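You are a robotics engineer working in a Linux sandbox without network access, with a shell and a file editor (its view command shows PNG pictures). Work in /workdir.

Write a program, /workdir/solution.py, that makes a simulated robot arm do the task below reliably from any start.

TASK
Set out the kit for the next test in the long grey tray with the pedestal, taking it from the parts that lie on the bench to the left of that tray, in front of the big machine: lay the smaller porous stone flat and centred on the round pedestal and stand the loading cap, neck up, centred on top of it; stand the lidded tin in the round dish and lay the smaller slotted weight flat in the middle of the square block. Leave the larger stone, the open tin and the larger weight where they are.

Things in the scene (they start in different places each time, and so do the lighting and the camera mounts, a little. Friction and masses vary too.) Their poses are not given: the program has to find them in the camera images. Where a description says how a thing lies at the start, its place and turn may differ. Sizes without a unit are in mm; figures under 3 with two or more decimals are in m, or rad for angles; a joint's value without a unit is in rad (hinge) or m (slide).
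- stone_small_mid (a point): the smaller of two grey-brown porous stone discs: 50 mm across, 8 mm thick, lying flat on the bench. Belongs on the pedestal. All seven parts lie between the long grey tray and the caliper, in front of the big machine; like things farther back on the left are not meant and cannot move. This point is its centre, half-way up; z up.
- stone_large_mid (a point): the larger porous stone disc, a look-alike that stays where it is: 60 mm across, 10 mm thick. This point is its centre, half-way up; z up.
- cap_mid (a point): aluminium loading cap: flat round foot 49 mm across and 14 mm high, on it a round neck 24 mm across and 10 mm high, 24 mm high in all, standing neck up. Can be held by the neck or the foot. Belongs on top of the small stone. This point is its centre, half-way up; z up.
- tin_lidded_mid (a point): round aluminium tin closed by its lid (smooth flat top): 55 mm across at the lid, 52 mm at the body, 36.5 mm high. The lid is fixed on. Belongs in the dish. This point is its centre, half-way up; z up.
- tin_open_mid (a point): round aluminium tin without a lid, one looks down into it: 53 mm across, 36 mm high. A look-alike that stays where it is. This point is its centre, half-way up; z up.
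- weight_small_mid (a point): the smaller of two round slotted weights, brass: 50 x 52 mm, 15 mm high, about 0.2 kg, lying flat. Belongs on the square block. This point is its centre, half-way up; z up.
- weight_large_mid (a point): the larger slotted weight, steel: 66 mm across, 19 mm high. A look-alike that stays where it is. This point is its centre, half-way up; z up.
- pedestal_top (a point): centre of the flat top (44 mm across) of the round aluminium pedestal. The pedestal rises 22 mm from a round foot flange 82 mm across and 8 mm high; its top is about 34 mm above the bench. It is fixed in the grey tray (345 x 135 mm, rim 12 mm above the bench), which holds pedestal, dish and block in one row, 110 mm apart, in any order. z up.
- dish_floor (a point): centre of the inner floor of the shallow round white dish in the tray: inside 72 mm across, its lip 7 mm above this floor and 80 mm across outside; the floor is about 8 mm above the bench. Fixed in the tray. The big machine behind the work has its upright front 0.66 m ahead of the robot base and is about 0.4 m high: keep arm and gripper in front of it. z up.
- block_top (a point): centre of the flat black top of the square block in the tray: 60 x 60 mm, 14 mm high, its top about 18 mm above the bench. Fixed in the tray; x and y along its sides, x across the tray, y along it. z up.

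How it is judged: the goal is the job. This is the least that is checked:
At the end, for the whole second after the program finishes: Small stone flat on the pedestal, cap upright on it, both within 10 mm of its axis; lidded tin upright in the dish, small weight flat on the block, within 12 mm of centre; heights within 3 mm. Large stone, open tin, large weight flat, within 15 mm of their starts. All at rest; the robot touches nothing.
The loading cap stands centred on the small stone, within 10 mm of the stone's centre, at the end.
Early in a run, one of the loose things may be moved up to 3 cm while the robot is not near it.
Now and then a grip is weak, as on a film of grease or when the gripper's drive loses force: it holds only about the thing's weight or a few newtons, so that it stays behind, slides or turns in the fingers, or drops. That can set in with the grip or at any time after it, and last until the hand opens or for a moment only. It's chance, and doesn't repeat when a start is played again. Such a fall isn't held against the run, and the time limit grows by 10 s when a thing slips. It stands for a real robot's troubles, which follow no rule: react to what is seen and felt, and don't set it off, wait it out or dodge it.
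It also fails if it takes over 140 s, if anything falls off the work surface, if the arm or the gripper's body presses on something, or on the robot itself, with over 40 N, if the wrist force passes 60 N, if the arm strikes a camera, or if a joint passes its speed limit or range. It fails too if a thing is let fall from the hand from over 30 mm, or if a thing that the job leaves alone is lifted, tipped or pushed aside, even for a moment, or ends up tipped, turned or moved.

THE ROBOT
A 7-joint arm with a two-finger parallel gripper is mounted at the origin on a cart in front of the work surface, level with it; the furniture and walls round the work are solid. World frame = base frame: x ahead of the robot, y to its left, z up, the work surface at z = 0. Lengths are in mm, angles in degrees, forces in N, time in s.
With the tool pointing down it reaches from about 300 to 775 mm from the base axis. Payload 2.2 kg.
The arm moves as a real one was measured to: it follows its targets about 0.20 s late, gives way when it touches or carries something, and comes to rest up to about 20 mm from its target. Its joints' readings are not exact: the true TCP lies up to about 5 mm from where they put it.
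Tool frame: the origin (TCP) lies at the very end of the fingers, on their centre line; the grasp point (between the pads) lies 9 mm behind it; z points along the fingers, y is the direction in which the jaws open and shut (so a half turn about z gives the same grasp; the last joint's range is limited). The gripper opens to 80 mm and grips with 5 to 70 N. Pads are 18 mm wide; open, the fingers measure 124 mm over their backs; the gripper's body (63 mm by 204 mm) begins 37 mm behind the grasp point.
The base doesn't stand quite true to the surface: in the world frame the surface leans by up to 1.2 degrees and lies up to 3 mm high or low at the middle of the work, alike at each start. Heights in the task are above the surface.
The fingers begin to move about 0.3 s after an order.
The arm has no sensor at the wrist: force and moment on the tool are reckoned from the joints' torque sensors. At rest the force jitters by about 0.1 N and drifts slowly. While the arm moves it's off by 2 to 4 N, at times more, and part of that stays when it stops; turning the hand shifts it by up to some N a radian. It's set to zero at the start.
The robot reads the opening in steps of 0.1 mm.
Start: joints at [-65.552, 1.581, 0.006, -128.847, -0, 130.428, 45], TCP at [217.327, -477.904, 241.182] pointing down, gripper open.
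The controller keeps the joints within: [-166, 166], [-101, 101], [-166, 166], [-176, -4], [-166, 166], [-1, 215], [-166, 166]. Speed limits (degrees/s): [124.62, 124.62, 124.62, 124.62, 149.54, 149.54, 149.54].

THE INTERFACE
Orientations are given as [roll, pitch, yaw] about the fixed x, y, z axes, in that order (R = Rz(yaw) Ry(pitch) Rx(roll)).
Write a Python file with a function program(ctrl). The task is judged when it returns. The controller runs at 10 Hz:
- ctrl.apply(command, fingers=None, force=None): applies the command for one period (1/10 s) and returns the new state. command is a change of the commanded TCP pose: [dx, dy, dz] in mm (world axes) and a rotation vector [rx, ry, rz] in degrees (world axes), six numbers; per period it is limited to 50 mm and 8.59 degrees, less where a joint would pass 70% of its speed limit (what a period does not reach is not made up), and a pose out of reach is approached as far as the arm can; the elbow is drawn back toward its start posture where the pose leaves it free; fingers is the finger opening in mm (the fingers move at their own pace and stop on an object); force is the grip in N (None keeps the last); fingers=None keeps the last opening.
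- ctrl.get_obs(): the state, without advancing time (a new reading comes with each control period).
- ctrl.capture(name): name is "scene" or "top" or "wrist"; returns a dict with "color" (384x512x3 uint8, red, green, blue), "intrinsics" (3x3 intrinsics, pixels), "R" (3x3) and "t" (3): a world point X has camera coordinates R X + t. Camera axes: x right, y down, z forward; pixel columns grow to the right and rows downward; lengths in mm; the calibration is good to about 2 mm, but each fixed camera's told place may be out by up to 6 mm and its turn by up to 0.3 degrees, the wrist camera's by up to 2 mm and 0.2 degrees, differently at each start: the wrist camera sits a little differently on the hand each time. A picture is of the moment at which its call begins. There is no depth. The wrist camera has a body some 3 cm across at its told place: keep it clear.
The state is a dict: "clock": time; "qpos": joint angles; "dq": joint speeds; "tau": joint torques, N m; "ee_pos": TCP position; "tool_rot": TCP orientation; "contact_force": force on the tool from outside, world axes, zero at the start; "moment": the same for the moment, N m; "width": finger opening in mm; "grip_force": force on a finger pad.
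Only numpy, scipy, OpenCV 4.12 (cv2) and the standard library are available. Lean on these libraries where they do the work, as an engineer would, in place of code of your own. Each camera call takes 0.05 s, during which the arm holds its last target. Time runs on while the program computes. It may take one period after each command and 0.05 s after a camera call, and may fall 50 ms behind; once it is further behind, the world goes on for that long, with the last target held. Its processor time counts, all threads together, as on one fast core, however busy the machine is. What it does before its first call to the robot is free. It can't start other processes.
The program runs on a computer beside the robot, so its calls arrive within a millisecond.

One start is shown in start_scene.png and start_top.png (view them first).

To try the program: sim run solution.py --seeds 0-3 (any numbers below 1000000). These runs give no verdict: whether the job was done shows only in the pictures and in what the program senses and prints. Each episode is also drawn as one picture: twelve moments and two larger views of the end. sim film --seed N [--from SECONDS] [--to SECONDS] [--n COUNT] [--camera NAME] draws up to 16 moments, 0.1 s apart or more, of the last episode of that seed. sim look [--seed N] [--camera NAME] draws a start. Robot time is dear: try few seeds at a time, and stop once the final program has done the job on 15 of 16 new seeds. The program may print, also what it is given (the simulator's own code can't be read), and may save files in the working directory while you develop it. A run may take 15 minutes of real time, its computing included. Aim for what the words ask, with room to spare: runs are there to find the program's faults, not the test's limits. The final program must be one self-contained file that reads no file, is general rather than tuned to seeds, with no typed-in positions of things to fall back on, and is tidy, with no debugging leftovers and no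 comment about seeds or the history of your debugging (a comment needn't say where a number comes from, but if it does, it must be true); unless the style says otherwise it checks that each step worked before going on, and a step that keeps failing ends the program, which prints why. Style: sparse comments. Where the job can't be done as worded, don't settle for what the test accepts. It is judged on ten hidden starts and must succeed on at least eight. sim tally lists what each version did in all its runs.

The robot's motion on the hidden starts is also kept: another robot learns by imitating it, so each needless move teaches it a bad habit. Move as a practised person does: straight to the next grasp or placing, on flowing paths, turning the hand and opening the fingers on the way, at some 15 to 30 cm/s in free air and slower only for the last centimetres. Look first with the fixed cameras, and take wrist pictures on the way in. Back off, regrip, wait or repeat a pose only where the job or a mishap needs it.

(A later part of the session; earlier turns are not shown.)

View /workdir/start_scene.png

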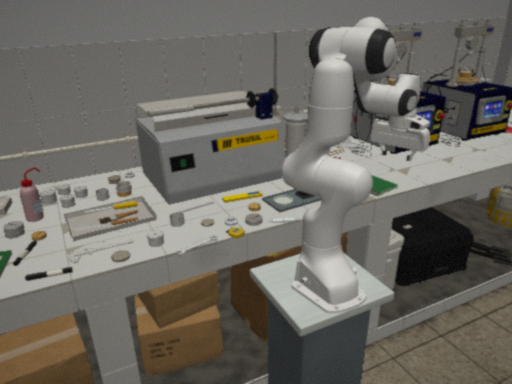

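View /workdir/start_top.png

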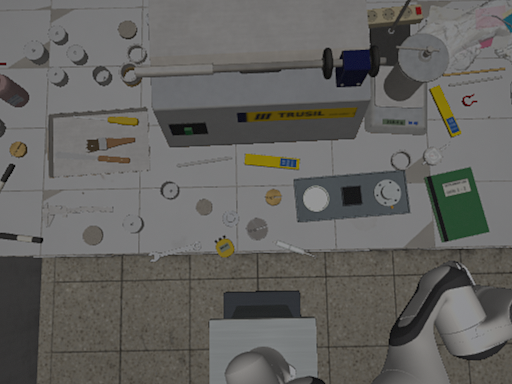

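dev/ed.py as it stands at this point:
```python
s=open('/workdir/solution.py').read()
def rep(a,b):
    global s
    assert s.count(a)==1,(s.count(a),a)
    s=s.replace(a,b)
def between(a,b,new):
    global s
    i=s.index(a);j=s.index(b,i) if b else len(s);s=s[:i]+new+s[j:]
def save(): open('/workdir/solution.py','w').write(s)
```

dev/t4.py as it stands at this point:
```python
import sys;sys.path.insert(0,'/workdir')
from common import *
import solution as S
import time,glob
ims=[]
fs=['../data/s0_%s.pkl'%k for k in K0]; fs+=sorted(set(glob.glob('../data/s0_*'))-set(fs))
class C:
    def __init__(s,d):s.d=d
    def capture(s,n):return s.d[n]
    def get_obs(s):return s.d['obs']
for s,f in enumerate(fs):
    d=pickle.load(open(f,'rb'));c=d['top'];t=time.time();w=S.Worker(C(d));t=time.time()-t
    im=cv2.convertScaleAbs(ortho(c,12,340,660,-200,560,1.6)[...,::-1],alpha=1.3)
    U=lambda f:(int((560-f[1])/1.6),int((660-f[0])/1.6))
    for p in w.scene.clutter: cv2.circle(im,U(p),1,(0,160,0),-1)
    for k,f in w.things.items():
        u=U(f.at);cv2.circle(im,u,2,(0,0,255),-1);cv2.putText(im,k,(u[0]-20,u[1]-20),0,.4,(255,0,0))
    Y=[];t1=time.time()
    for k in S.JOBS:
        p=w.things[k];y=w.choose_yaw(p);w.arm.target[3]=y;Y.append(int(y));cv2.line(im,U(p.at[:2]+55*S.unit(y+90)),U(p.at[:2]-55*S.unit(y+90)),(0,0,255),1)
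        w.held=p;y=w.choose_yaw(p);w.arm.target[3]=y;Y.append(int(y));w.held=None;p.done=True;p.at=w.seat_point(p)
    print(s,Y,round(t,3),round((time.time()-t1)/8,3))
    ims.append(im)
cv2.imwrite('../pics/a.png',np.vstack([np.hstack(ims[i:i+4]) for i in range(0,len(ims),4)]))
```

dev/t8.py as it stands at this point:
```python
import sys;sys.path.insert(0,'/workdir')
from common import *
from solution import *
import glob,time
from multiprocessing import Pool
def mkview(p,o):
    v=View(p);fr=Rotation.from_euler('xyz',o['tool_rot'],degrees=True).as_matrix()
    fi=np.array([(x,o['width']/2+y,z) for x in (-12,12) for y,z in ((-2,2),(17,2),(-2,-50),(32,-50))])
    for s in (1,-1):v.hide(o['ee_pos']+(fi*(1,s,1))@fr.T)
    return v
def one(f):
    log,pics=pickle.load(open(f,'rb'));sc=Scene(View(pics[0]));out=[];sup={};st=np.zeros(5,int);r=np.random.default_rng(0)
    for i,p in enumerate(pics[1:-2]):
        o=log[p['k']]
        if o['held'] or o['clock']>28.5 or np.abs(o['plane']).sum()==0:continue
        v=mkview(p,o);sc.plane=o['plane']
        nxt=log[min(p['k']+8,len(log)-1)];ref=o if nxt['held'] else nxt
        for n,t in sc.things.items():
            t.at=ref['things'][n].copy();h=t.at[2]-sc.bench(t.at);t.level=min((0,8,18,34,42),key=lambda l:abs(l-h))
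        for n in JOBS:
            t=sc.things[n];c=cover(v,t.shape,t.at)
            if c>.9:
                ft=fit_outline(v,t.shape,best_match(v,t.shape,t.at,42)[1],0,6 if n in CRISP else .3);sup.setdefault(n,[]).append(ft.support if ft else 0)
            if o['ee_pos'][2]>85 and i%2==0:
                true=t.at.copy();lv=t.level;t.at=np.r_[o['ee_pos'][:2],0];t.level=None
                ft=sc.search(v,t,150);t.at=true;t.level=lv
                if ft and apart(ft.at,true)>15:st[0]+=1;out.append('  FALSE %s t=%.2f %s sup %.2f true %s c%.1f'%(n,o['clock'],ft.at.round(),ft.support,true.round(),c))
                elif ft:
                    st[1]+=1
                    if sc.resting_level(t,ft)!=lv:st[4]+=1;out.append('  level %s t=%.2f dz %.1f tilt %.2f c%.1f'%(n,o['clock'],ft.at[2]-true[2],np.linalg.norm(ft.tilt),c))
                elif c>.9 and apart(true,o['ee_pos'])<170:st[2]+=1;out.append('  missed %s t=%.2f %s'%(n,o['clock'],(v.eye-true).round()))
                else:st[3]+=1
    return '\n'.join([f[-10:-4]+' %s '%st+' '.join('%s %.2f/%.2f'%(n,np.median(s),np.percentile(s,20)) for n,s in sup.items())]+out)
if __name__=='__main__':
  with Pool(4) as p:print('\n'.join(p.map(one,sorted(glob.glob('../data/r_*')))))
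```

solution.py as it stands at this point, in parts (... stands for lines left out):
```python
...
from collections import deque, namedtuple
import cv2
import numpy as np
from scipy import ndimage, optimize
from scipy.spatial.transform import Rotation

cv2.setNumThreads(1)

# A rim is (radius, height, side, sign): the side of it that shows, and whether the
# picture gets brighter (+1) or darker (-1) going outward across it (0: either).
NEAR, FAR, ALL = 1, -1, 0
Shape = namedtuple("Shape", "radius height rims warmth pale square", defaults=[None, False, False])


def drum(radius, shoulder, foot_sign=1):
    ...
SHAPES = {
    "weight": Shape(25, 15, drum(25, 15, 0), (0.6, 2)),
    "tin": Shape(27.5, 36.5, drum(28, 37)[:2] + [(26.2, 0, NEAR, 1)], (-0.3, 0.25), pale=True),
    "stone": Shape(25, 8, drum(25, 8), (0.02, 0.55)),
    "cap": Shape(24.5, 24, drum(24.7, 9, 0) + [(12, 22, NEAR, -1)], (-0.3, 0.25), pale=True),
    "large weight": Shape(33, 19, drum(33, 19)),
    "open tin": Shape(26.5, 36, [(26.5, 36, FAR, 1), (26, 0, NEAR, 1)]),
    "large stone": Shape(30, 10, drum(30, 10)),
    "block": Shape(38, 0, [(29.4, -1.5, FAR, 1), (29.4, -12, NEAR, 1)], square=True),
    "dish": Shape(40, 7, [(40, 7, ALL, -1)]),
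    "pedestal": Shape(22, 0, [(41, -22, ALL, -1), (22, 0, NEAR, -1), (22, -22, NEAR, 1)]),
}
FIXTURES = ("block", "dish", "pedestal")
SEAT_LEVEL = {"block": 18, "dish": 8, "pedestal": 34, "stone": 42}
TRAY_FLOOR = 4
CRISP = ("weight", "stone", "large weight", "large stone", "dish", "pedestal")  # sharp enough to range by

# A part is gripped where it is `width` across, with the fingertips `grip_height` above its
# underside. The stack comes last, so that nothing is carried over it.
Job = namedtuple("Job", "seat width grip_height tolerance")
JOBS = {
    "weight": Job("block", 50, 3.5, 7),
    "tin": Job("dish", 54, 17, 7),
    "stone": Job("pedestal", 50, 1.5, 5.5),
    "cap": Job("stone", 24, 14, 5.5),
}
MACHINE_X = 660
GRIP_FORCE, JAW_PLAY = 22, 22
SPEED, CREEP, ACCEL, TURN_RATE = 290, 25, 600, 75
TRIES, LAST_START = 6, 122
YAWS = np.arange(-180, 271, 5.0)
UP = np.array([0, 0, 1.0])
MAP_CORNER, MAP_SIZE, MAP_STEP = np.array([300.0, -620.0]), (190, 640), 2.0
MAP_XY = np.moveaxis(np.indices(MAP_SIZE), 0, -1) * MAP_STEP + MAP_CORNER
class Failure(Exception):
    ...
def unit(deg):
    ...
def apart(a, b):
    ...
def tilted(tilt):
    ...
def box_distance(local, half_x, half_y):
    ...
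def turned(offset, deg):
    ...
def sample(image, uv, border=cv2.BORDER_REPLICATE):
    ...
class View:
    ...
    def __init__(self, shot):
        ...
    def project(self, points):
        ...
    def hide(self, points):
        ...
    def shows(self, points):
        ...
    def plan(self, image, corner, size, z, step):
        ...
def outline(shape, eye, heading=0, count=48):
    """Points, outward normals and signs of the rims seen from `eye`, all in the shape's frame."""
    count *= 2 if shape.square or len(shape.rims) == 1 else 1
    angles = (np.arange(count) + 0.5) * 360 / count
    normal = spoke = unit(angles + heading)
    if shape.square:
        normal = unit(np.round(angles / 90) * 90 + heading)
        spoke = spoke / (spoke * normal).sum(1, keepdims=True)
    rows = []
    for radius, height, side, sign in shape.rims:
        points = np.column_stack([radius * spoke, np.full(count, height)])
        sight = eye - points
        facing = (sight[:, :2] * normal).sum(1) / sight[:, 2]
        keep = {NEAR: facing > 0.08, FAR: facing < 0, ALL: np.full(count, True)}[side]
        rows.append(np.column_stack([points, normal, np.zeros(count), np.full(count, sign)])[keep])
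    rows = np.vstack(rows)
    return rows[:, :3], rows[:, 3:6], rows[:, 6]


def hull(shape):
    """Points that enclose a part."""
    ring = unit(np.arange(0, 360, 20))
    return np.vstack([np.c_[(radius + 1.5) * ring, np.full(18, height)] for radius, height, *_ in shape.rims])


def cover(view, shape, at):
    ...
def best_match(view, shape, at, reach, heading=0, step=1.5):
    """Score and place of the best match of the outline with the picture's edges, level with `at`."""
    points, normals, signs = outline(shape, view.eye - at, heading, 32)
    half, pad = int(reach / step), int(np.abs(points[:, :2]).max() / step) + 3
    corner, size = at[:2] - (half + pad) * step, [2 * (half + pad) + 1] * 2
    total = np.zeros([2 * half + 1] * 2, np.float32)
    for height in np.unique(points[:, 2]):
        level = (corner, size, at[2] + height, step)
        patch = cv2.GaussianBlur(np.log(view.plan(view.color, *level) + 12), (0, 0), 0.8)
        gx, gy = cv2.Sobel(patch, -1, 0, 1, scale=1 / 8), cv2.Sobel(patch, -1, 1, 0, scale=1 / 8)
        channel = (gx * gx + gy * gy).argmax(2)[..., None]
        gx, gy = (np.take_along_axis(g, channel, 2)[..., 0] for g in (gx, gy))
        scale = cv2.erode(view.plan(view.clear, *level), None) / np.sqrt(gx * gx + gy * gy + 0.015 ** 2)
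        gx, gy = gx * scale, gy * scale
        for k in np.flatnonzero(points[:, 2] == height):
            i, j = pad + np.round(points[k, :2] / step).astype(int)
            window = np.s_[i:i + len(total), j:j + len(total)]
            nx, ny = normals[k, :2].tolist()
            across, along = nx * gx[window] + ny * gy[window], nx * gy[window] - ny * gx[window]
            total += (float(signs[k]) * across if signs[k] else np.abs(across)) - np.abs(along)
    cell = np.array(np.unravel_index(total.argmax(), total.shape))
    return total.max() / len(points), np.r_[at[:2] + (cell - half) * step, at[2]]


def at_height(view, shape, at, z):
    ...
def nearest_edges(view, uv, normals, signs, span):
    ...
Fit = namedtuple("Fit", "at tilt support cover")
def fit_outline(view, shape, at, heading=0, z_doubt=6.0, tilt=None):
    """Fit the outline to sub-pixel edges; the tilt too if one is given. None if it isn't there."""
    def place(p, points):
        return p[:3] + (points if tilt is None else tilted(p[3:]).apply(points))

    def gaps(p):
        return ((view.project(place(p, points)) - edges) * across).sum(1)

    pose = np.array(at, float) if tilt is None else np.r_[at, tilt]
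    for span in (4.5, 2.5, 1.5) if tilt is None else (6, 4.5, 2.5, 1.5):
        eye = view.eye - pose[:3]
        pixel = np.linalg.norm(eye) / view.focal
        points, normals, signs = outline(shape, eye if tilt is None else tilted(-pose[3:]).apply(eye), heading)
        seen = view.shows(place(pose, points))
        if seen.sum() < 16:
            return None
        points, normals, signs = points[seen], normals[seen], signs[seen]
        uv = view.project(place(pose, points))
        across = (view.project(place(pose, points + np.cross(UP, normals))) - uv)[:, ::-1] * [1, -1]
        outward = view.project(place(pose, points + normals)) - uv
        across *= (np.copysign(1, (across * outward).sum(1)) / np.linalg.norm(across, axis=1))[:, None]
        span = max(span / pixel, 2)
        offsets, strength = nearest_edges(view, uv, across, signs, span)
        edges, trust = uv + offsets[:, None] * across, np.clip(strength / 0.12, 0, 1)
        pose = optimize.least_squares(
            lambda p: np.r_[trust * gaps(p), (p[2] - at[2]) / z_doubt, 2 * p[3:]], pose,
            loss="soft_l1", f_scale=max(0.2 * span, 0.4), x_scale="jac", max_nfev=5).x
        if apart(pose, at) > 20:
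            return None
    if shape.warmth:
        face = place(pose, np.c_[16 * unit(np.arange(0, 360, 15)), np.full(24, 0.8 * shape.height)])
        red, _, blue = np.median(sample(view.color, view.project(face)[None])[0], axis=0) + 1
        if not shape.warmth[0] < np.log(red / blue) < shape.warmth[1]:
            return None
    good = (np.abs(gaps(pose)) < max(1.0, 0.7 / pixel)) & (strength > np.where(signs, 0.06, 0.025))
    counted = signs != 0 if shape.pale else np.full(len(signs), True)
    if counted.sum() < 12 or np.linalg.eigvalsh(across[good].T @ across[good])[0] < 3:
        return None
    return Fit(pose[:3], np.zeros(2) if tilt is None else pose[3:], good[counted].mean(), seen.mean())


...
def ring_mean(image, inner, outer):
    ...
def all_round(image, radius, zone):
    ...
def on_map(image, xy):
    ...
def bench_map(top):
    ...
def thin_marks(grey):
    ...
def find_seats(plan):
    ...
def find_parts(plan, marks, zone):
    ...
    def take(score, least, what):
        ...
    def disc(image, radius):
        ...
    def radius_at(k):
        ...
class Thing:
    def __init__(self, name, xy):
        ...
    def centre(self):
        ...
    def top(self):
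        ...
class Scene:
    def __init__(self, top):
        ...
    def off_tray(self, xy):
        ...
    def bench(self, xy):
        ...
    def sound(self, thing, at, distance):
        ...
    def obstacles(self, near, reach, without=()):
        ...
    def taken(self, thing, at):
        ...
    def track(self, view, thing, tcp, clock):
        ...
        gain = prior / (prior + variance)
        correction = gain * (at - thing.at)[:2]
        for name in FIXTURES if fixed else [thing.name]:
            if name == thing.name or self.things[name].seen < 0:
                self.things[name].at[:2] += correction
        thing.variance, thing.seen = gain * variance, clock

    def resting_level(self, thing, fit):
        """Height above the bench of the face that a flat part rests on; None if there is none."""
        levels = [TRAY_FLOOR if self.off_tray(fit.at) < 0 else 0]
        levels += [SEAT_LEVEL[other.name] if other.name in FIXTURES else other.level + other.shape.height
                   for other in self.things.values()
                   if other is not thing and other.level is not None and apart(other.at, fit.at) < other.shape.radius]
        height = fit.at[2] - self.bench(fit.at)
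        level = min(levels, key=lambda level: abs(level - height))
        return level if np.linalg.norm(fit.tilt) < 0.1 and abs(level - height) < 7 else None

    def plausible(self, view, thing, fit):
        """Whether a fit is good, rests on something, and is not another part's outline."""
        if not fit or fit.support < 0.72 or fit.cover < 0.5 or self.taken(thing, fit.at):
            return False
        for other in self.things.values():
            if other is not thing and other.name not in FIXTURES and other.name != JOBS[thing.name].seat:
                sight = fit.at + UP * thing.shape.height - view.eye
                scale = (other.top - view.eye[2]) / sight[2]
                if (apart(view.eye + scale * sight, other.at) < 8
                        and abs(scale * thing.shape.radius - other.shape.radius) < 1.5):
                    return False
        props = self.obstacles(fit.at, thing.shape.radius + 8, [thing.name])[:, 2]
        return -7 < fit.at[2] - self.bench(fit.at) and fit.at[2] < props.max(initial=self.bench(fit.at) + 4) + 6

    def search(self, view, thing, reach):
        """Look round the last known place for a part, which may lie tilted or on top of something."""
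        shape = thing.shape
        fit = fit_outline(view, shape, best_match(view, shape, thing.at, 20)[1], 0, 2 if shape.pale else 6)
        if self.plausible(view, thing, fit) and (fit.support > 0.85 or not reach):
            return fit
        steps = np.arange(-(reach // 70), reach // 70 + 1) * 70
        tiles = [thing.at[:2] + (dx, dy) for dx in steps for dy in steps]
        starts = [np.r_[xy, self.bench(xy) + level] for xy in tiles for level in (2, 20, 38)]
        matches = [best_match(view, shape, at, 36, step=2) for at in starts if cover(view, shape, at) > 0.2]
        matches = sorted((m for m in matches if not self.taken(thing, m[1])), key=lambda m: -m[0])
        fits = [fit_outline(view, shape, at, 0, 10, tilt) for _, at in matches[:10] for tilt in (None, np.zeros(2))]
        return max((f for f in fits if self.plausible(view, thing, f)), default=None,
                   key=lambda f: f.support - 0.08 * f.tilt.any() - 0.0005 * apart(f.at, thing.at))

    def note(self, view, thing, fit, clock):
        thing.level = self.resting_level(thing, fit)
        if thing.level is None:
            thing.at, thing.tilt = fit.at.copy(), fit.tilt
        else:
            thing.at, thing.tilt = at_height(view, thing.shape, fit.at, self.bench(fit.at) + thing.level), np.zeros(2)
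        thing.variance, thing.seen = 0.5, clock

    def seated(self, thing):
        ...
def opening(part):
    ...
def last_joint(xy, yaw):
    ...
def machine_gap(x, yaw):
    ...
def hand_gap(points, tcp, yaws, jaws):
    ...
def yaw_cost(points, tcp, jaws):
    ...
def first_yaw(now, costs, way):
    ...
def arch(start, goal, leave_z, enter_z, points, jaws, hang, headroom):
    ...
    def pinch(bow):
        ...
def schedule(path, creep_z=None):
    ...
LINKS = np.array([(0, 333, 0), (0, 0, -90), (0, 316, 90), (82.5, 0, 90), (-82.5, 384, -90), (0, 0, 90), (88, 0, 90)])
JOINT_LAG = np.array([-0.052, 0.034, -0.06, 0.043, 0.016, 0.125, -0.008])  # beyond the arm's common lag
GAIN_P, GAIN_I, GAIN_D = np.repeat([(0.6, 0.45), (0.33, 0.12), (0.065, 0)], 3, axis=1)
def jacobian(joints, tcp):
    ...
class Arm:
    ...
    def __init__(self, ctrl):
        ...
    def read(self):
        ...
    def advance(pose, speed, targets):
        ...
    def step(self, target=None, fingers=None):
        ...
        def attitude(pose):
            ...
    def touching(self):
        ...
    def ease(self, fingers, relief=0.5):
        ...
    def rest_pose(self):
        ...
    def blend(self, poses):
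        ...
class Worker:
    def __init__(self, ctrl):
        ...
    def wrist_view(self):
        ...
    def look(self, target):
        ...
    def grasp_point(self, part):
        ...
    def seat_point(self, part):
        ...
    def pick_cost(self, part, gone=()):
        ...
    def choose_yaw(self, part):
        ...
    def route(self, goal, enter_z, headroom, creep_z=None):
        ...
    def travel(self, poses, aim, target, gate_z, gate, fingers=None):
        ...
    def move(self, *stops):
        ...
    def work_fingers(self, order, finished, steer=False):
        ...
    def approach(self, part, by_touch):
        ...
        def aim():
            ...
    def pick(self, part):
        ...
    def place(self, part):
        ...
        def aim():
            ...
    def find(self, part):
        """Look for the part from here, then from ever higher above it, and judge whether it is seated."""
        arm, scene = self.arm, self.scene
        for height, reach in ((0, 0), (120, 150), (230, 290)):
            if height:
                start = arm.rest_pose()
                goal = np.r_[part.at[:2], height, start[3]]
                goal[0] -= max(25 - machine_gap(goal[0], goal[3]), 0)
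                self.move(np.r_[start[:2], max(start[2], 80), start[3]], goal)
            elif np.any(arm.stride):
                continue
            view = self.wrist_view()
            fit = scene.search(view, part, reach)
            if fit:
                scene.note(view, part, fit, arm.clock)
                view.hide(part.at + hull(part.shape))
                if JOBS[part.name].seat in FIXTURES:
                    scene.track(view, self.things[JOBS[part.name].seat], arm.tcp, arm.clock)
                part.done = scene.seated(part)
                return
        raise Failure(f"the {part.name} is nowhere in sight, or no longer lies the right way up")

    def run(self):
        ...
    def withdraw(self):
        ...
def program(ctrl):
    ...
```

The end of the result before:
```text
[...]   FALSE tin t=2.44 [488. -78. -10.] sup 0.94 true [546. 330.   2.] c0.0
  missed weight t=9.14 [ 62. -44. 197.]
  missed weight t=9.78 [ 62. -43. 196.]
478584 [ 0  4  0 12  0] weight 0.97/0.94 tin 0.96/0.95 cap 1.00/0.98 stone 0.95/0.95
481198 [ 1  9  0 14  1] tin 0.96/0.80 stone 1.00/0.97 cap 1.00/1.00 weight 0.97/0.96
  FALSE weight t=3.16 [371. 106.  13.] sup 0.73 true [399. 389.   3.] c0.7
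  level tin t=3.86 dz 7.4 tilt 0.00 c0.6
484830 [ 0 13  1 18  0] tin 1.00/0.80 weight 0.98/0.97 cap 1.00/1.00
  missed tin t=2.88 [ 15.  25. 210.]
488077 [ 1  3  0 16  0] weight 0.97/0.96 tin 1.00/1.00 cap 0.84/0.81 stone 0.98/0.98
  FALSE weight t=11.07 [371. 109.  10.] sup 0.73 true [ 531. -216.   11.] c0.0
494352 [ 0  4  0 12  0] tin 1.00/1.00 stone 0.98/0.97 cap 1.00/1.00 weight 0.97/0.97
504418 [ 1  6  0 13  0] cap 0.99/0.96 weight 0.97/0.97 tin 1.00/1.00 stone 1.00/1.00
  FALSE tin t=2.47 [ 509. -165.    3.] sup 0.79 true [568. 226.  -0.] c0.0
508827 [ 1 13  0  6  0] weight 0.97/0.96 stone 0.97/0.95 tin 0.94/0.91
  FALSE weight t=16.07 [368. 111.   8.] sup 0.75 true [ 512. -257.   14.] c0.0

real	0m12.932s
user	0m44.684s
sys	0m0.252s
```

```bash
cd /workdir/dev; python3 - <<'E'
from ed import *
between("# A rim is","FIXTURES =",'''# A rim shows on its NEAR or FAR side or ALL round. Going outward across it the picture gets
# brighter (sign +1), darker (-1) or either (0). One that is not `sure` can fade into its background.
NEAR, FAR, ALL = 1, -1, 0
Rim = namedtuple("Rim", "radius height side sign sure", defaults=[True])
# Heights are from the underside of a part or the seating face of a fixture. Warmth is log(red / blue).
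Shape = namedtuple("Shape", "radius height rims warmth square", defaults=[None, False])


def top_face(radius, height, pale=False):
    return [Rim(radius, height, NEAR, -1), Rim(radius, height, FAR, 0, not pale)]


SHAPES = {
    "weight": Shape(25, 15, [*top_face(25, 15), Rim(25, 0, NEAR, 0, False)], (0.5, 1.1)),
    "tin": Shape(27.5, 36.5, [*top_face(28, 37, True), Rim(26.2, 0, NEAR, 1)], (-0.3, 0.25)),
    "stone": Shape(25, 8, [*top_face(25, 8), Rim(25, 0, NEAR, 1, False)], (0.02, 0.45)),
    "cap": Shape(24.5, 24, [*top_face(24.7, 9, True), Rim(24.7, 0, NEAR, 0, False), Rim(12, 22, NEAR, -1)],
                 (-0.3, 0.25)),
    "large weight": Shape(33, 19, [*top_face(33, 19), Rim(33, 0, NEAR, 1)]),
    "open tin": Shape(26.5, 36, [Rim(26.5, 36, FAR, 1), Rim(26, 0, NEAR, 1)]),
    "large stone": Shape(30, 10, [*top_face(30, 10), Rim(30, 0, NEAR, 1)]),
    "block": Shape(38, 0, [Rim(29.4, -1.5, FAR, 1), Rim(29.4, -12, NEAR, 1)], square=True),
    "dish": Shape(40, 7, [Rim(40, 7, ALL, -1)]),
    "pedestal": Shape(22, 0, [Rim(41, -22, ALL, -1), Rim(22, 0, NEAR, -1), Rim(22, -22, NEAR, 1)]),
}
''')
rep('"""Points, outward normals and signs of the rims','"""Points, outward normals, signs and sureness of the rims')
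rep("for radius, height, side, sign in shape.rims","for radius, height, side, sign, sure in shape.rims")
rep("np.zeros(count), np.full(count, sign)])[keep])","np.tile([0, sign, sure], (count, 1))])[keep])")
rep("rows[:, 3:6], rows[:, 6]","rows[:, 3:6], rows[:, 6], rows[:, 7] > 0")
rep("points, normals, signs = outline(shape, view.eye - at, heading, 32)","points, normals, signs, _ = outline(shape, view.eye - at, heading, 32)")
between("        points, normals, signs = outline(shape, eye if","        uv = view",'''        rims = outline(shape, eye if tilt is None else tilted(-pose[3:]).apply(eye), heading)
        seen = view.shows(place(pose, rims[0]))
        points, normals, signs, sure = (column[seen] for column in rims)
        if sure.sum() < 12:
            return None
''')
rep("np.clip(strength / 0.12, 0, 1)","np.clip(strength / 0.12, 0, 1) * np.where(sure, 1, 0.6)")
rep('''    counted = signs != 0 if shape.pale else np.full(len(signs), True)
    if counted.sum() < 12 or np''','    if np')
rep("good[counted]","good[sure]")
rep("2 if shape.pale else 6","6 if thing.name in CRISP else 2")
rep("[np.c_[(radius + 1.5) * ring, np.full(18, height)] for radius, height, *_ in shape.rims]","[np.c_[(rim.radius + 1.5) * ring, np.full(18, rim.height)] for rim in shape.rims]")
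between("    def resting_level","    def plausible",'''    def floor(self, thing, at):
        """Height above the bench of the highest face under the middle of a part."""
        levels = [SEAT_LEVEL[other.name] if other.name in FIXTURES else other.level + other.shape.height
                  for other in self.things.values()
                  if other is not thing and other.level is not None and apart(other.at, at) < other.shape.radius - 4
                  and not (other.name in JOBS and other.at[2] > at[2] + 4)]
        return max([TRAY_FLOOR if self.off_tray(at) < 0 else 0, *levels])

''')
rep("        return -7 < fit.at[2] - self.bench(fit.at) and fit.at[2] < props.max(initial=self.bench(fit.at) + 4) + 6",
"""        floor = self.bench(fit.at) + self.floor(thing, fit.at)
        return floor - 8 < fit.at[2] < props.max(initial=floor + 3) + 6""")
between("        thing.level = self.resting_level","        thing.variance, thing.seen = 0.5",'''        """Record where a part was found, and its level if it lies flat."""
        level = self.floor(thing, fit.at)
        z = self.bench(fit.at) + level
        if np.linalg.norm(fit.tilt) < 0.1 and fit.at[2] < z + (4.5 if thing.name in CRISP else 9):
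            thing.at, thing.tilt, thing.level = at_height(view, thing.shape, fit.at, z), np.zeros(2), level
        else:
            thing.at, thing.tilt, thing.level = fit.at.copy(), fit.tilt, None
''')
rep("for height, reach in ((0, 0), (120, 150), (230, 290)):","for height, back, reach in ((0, 0, 0), (120, 0, 150), (150, 70, 220), (240, 0, 290)):")
rep("goal = np.r_[part.at[:2], height, start[3]]","goal = np.r_[part.at[:2] - back * unit(start[3]), height, start[3]]")
save()
E
sed -i 's/if sc.resting_level(t,ft)!=lv:/sc.note(v,t,ft,0);l2=t.level;t.at=true;t.level=lv;t.tilt=np.zeros(2)\n                    if l2!=lv:/' t8.py; OMP_NUM_THREADS=1 python3 t8.py;  OMP_NUM_THREADS=1 python3 t4.py >/dev/null
```

View /workdir/pics/a.png

```text
471089 [ 1 13  0 14  0] weight 0.94/0.93 stone 0.97/0.96 cap 0.98/0.96 tin 0.83/0.56
  FALSE tin t=9.14 [ 543. -287.   13.] sup 1.00 true [546. 330.   3.] c0.0
478584 [ 0  5  0 11  0] weight 0.96/0.95 tin 1.00/0.97 cap 1.00/0.98 stone 0.93/0.93
481198 [ 0 10  0 14  0] tin 0.96/0.79 stone 1.00/0.95 cap 1.00/1.00 weight 0.96/0.94
484830 [ 0 13  1 18  0] tin 1.00/0.80 weight 0.98/0.96 cap 1.00/1.00
  missed tin t=2.88 [ 15.  25. 210.]
488077 [ 0  3  0 17  0] weight 0.96/0.94 tin 0.96/0.96 cap 0.85/0.83 stone 0.96/0.94
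494352 [ 0  4  0 12  0] tin 1.00/1.00 stone 0.98/0.96 cap 1.00/1.00 weight 0.98/0.98
504418 [ 0  6  0 14  0] cap 0.98/0.96 weight 0.98/0.98 tin 1.00/1.00 stone 1.00/1.00
508827 [ 0 13  0  7  0] weight 0.97/0.96 stone 0.96/0.93 tin 0.94/0.91
```

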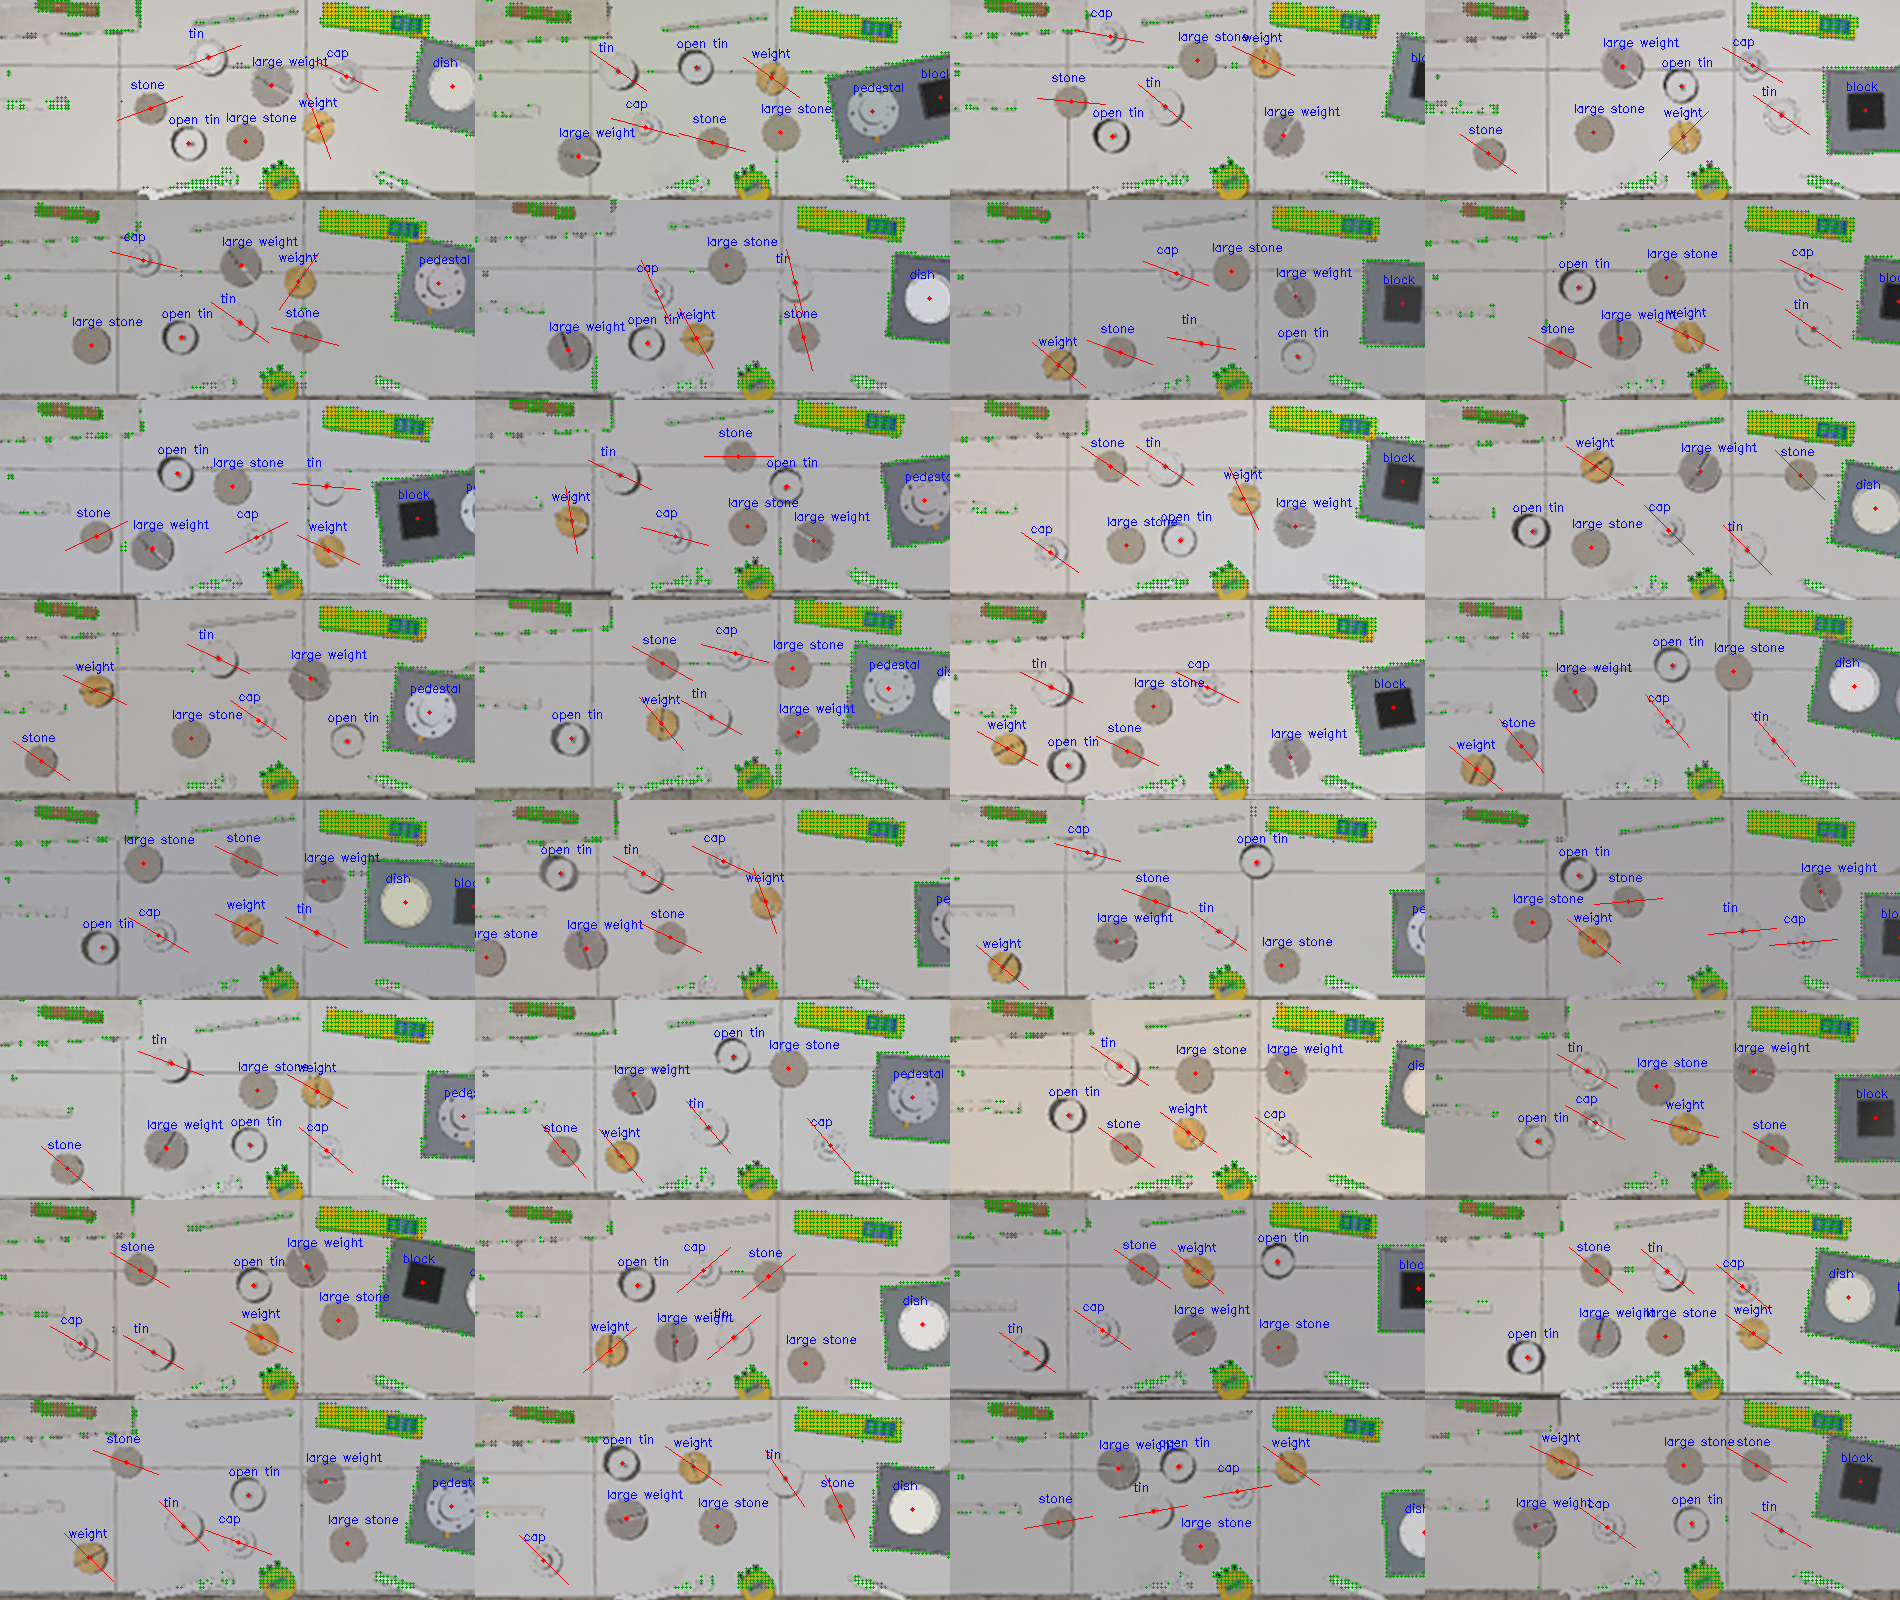

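```bash
cd /workdir/dev; cat > t9.py <<'E'
from t8 import *
import itertools
def views(name):
    V=[]
    for f in sorted(glob.glob('../data/r_*')):
        log,pics=pickle.load(open(f,'rb'));n=0
        for p in pics[1:-2]:
            o=log[p['k']]
            if o['held'] or o['clock']>28.5 or abs(o['plane'][2])<.01:continue
            v=mkview(p,o);a=o['things'][name].copy()
            if a[1]>-50 and cover(v,SHAPES[name],a)>.7 and n<12:
                a[2]=o['plane'][0]+(a[:2]-(500,0))@o['plane'][1:];V.append((v,best_match(v,SHAPES[name],a,42)[1]));n+=1
    return V
def test(a):
    name,sh=a;F=[];Z=[]
    for v,at in VV[name]:
        f=fit_outline(v,sh,at,0,.3);F.append(f.support if f else 0)
        f=fit_outline(v,sh,at,0,6);Z.append(f.at[2]-at[2] if f else np.nan)
    return round(np.mean(F),3),round(np.percentile(F,20),2),round(np.nanmedian(Z),1),round(np.nanstd(Z),1)
VV={n:views(n) for n in ('tin','cap')};print({k:len(v) for k,v in VV.items()})
with Pool(4) as p:
    G=list(itertools.product((27.6,28,28.4),(36,37,38,39),(26,26.4,26.8)))
    R=p.map(test,[('tin',Shape(27.5,36.5,[*top_face(r,h,True),Rim(f,0,NEAR,1)])) for r,h,f in G])
    for r,g in sorted(zip(R,G))[::-1][:8]:print(*r,g)
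    G=list(itertools.product((24.5,24.9),(8,9,10),(11.6,12,12.4),(21,22,23)))
    R=p.map(test,[('cap',Shape(24.5,24,[*top_face(r,h,True),Rim(r,0,NEAR,0,False),Rim(n,m,NEAR,-1)])) for r,h,n,m in G])
    for r,g in sorted(zip(R,G))[::-1][:8]:print(*r,g)
print(test(('tin',SHAPES['tin'])),test(('cap',SHAPES['cap'])))
for v,at in VV['tin']:
    f=fit_outline(v,SHAPES['tin'],at,0,.3)
    if not f or f.support<.8:print((v.eye-at).round(),f and f.support)
E
OMP_NUM_THREADS=1 python3 t9.py
```

```text
{'tin': 27, 'cap': 27}
0.963 1.0 3.7 3.2 (27.6, 36, 26.8)
0.961 1.0 1.7 2.7 (28, 37, 26.8)
0.958 0.98 3.2 2.8 (27.6, 37, 26.4)
0.954 0.98 4.6 2.3 (27.6, 36, 26.4)
0.952 0.97 1.0 2.7 (28, 38, 26.4)
0.945 0.96 -0.5 2.6 (28.4, 38, 26.8)
0.943 0.94 2.4 2.9 (27.6, 38, 26)
0.942 1.0 3.3 2.2 (28, 36, 26.8)
0.985 0.98 0.6 1.3 (24.5, 9, 11.6, 22)
0.984 0.98 4.3 1.3 (24.5, 8, 12, 21)
0.984 0.98 2.4 1.4 (24.5, 8, 11.6, 21)
0.982 0.98 -1.0 1.2 (24.5, 10, 11.6, 23)
0.981 0.98 1.4 1.2 (24.9, 8, 12, 21)
0.981 0.98 -0.3 1.5 (24.9, 8, 11.6, 21)
0.98 0.98 -1.0 1.5 (24.5, 8, 11.6, 22)
0.979 0.98 2.3 1.2 (24.5, 9, 12, 22)
(np.float64(0.852), np.float64(0.81), np.float64(3.5), np.float64(1.9)) (np.float64(0.977), np.float64(0.98), np.float64(0.9), np.float64(1.1))
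[ 68. -15. 204.] 0.7857142857142857
[ 70.   8. 196.] 0.5
[ 65.  33. 182.] 0.5
[ 55.  47. 215.] 0.6071428571428571
[ 12.  23. 211.] None
```

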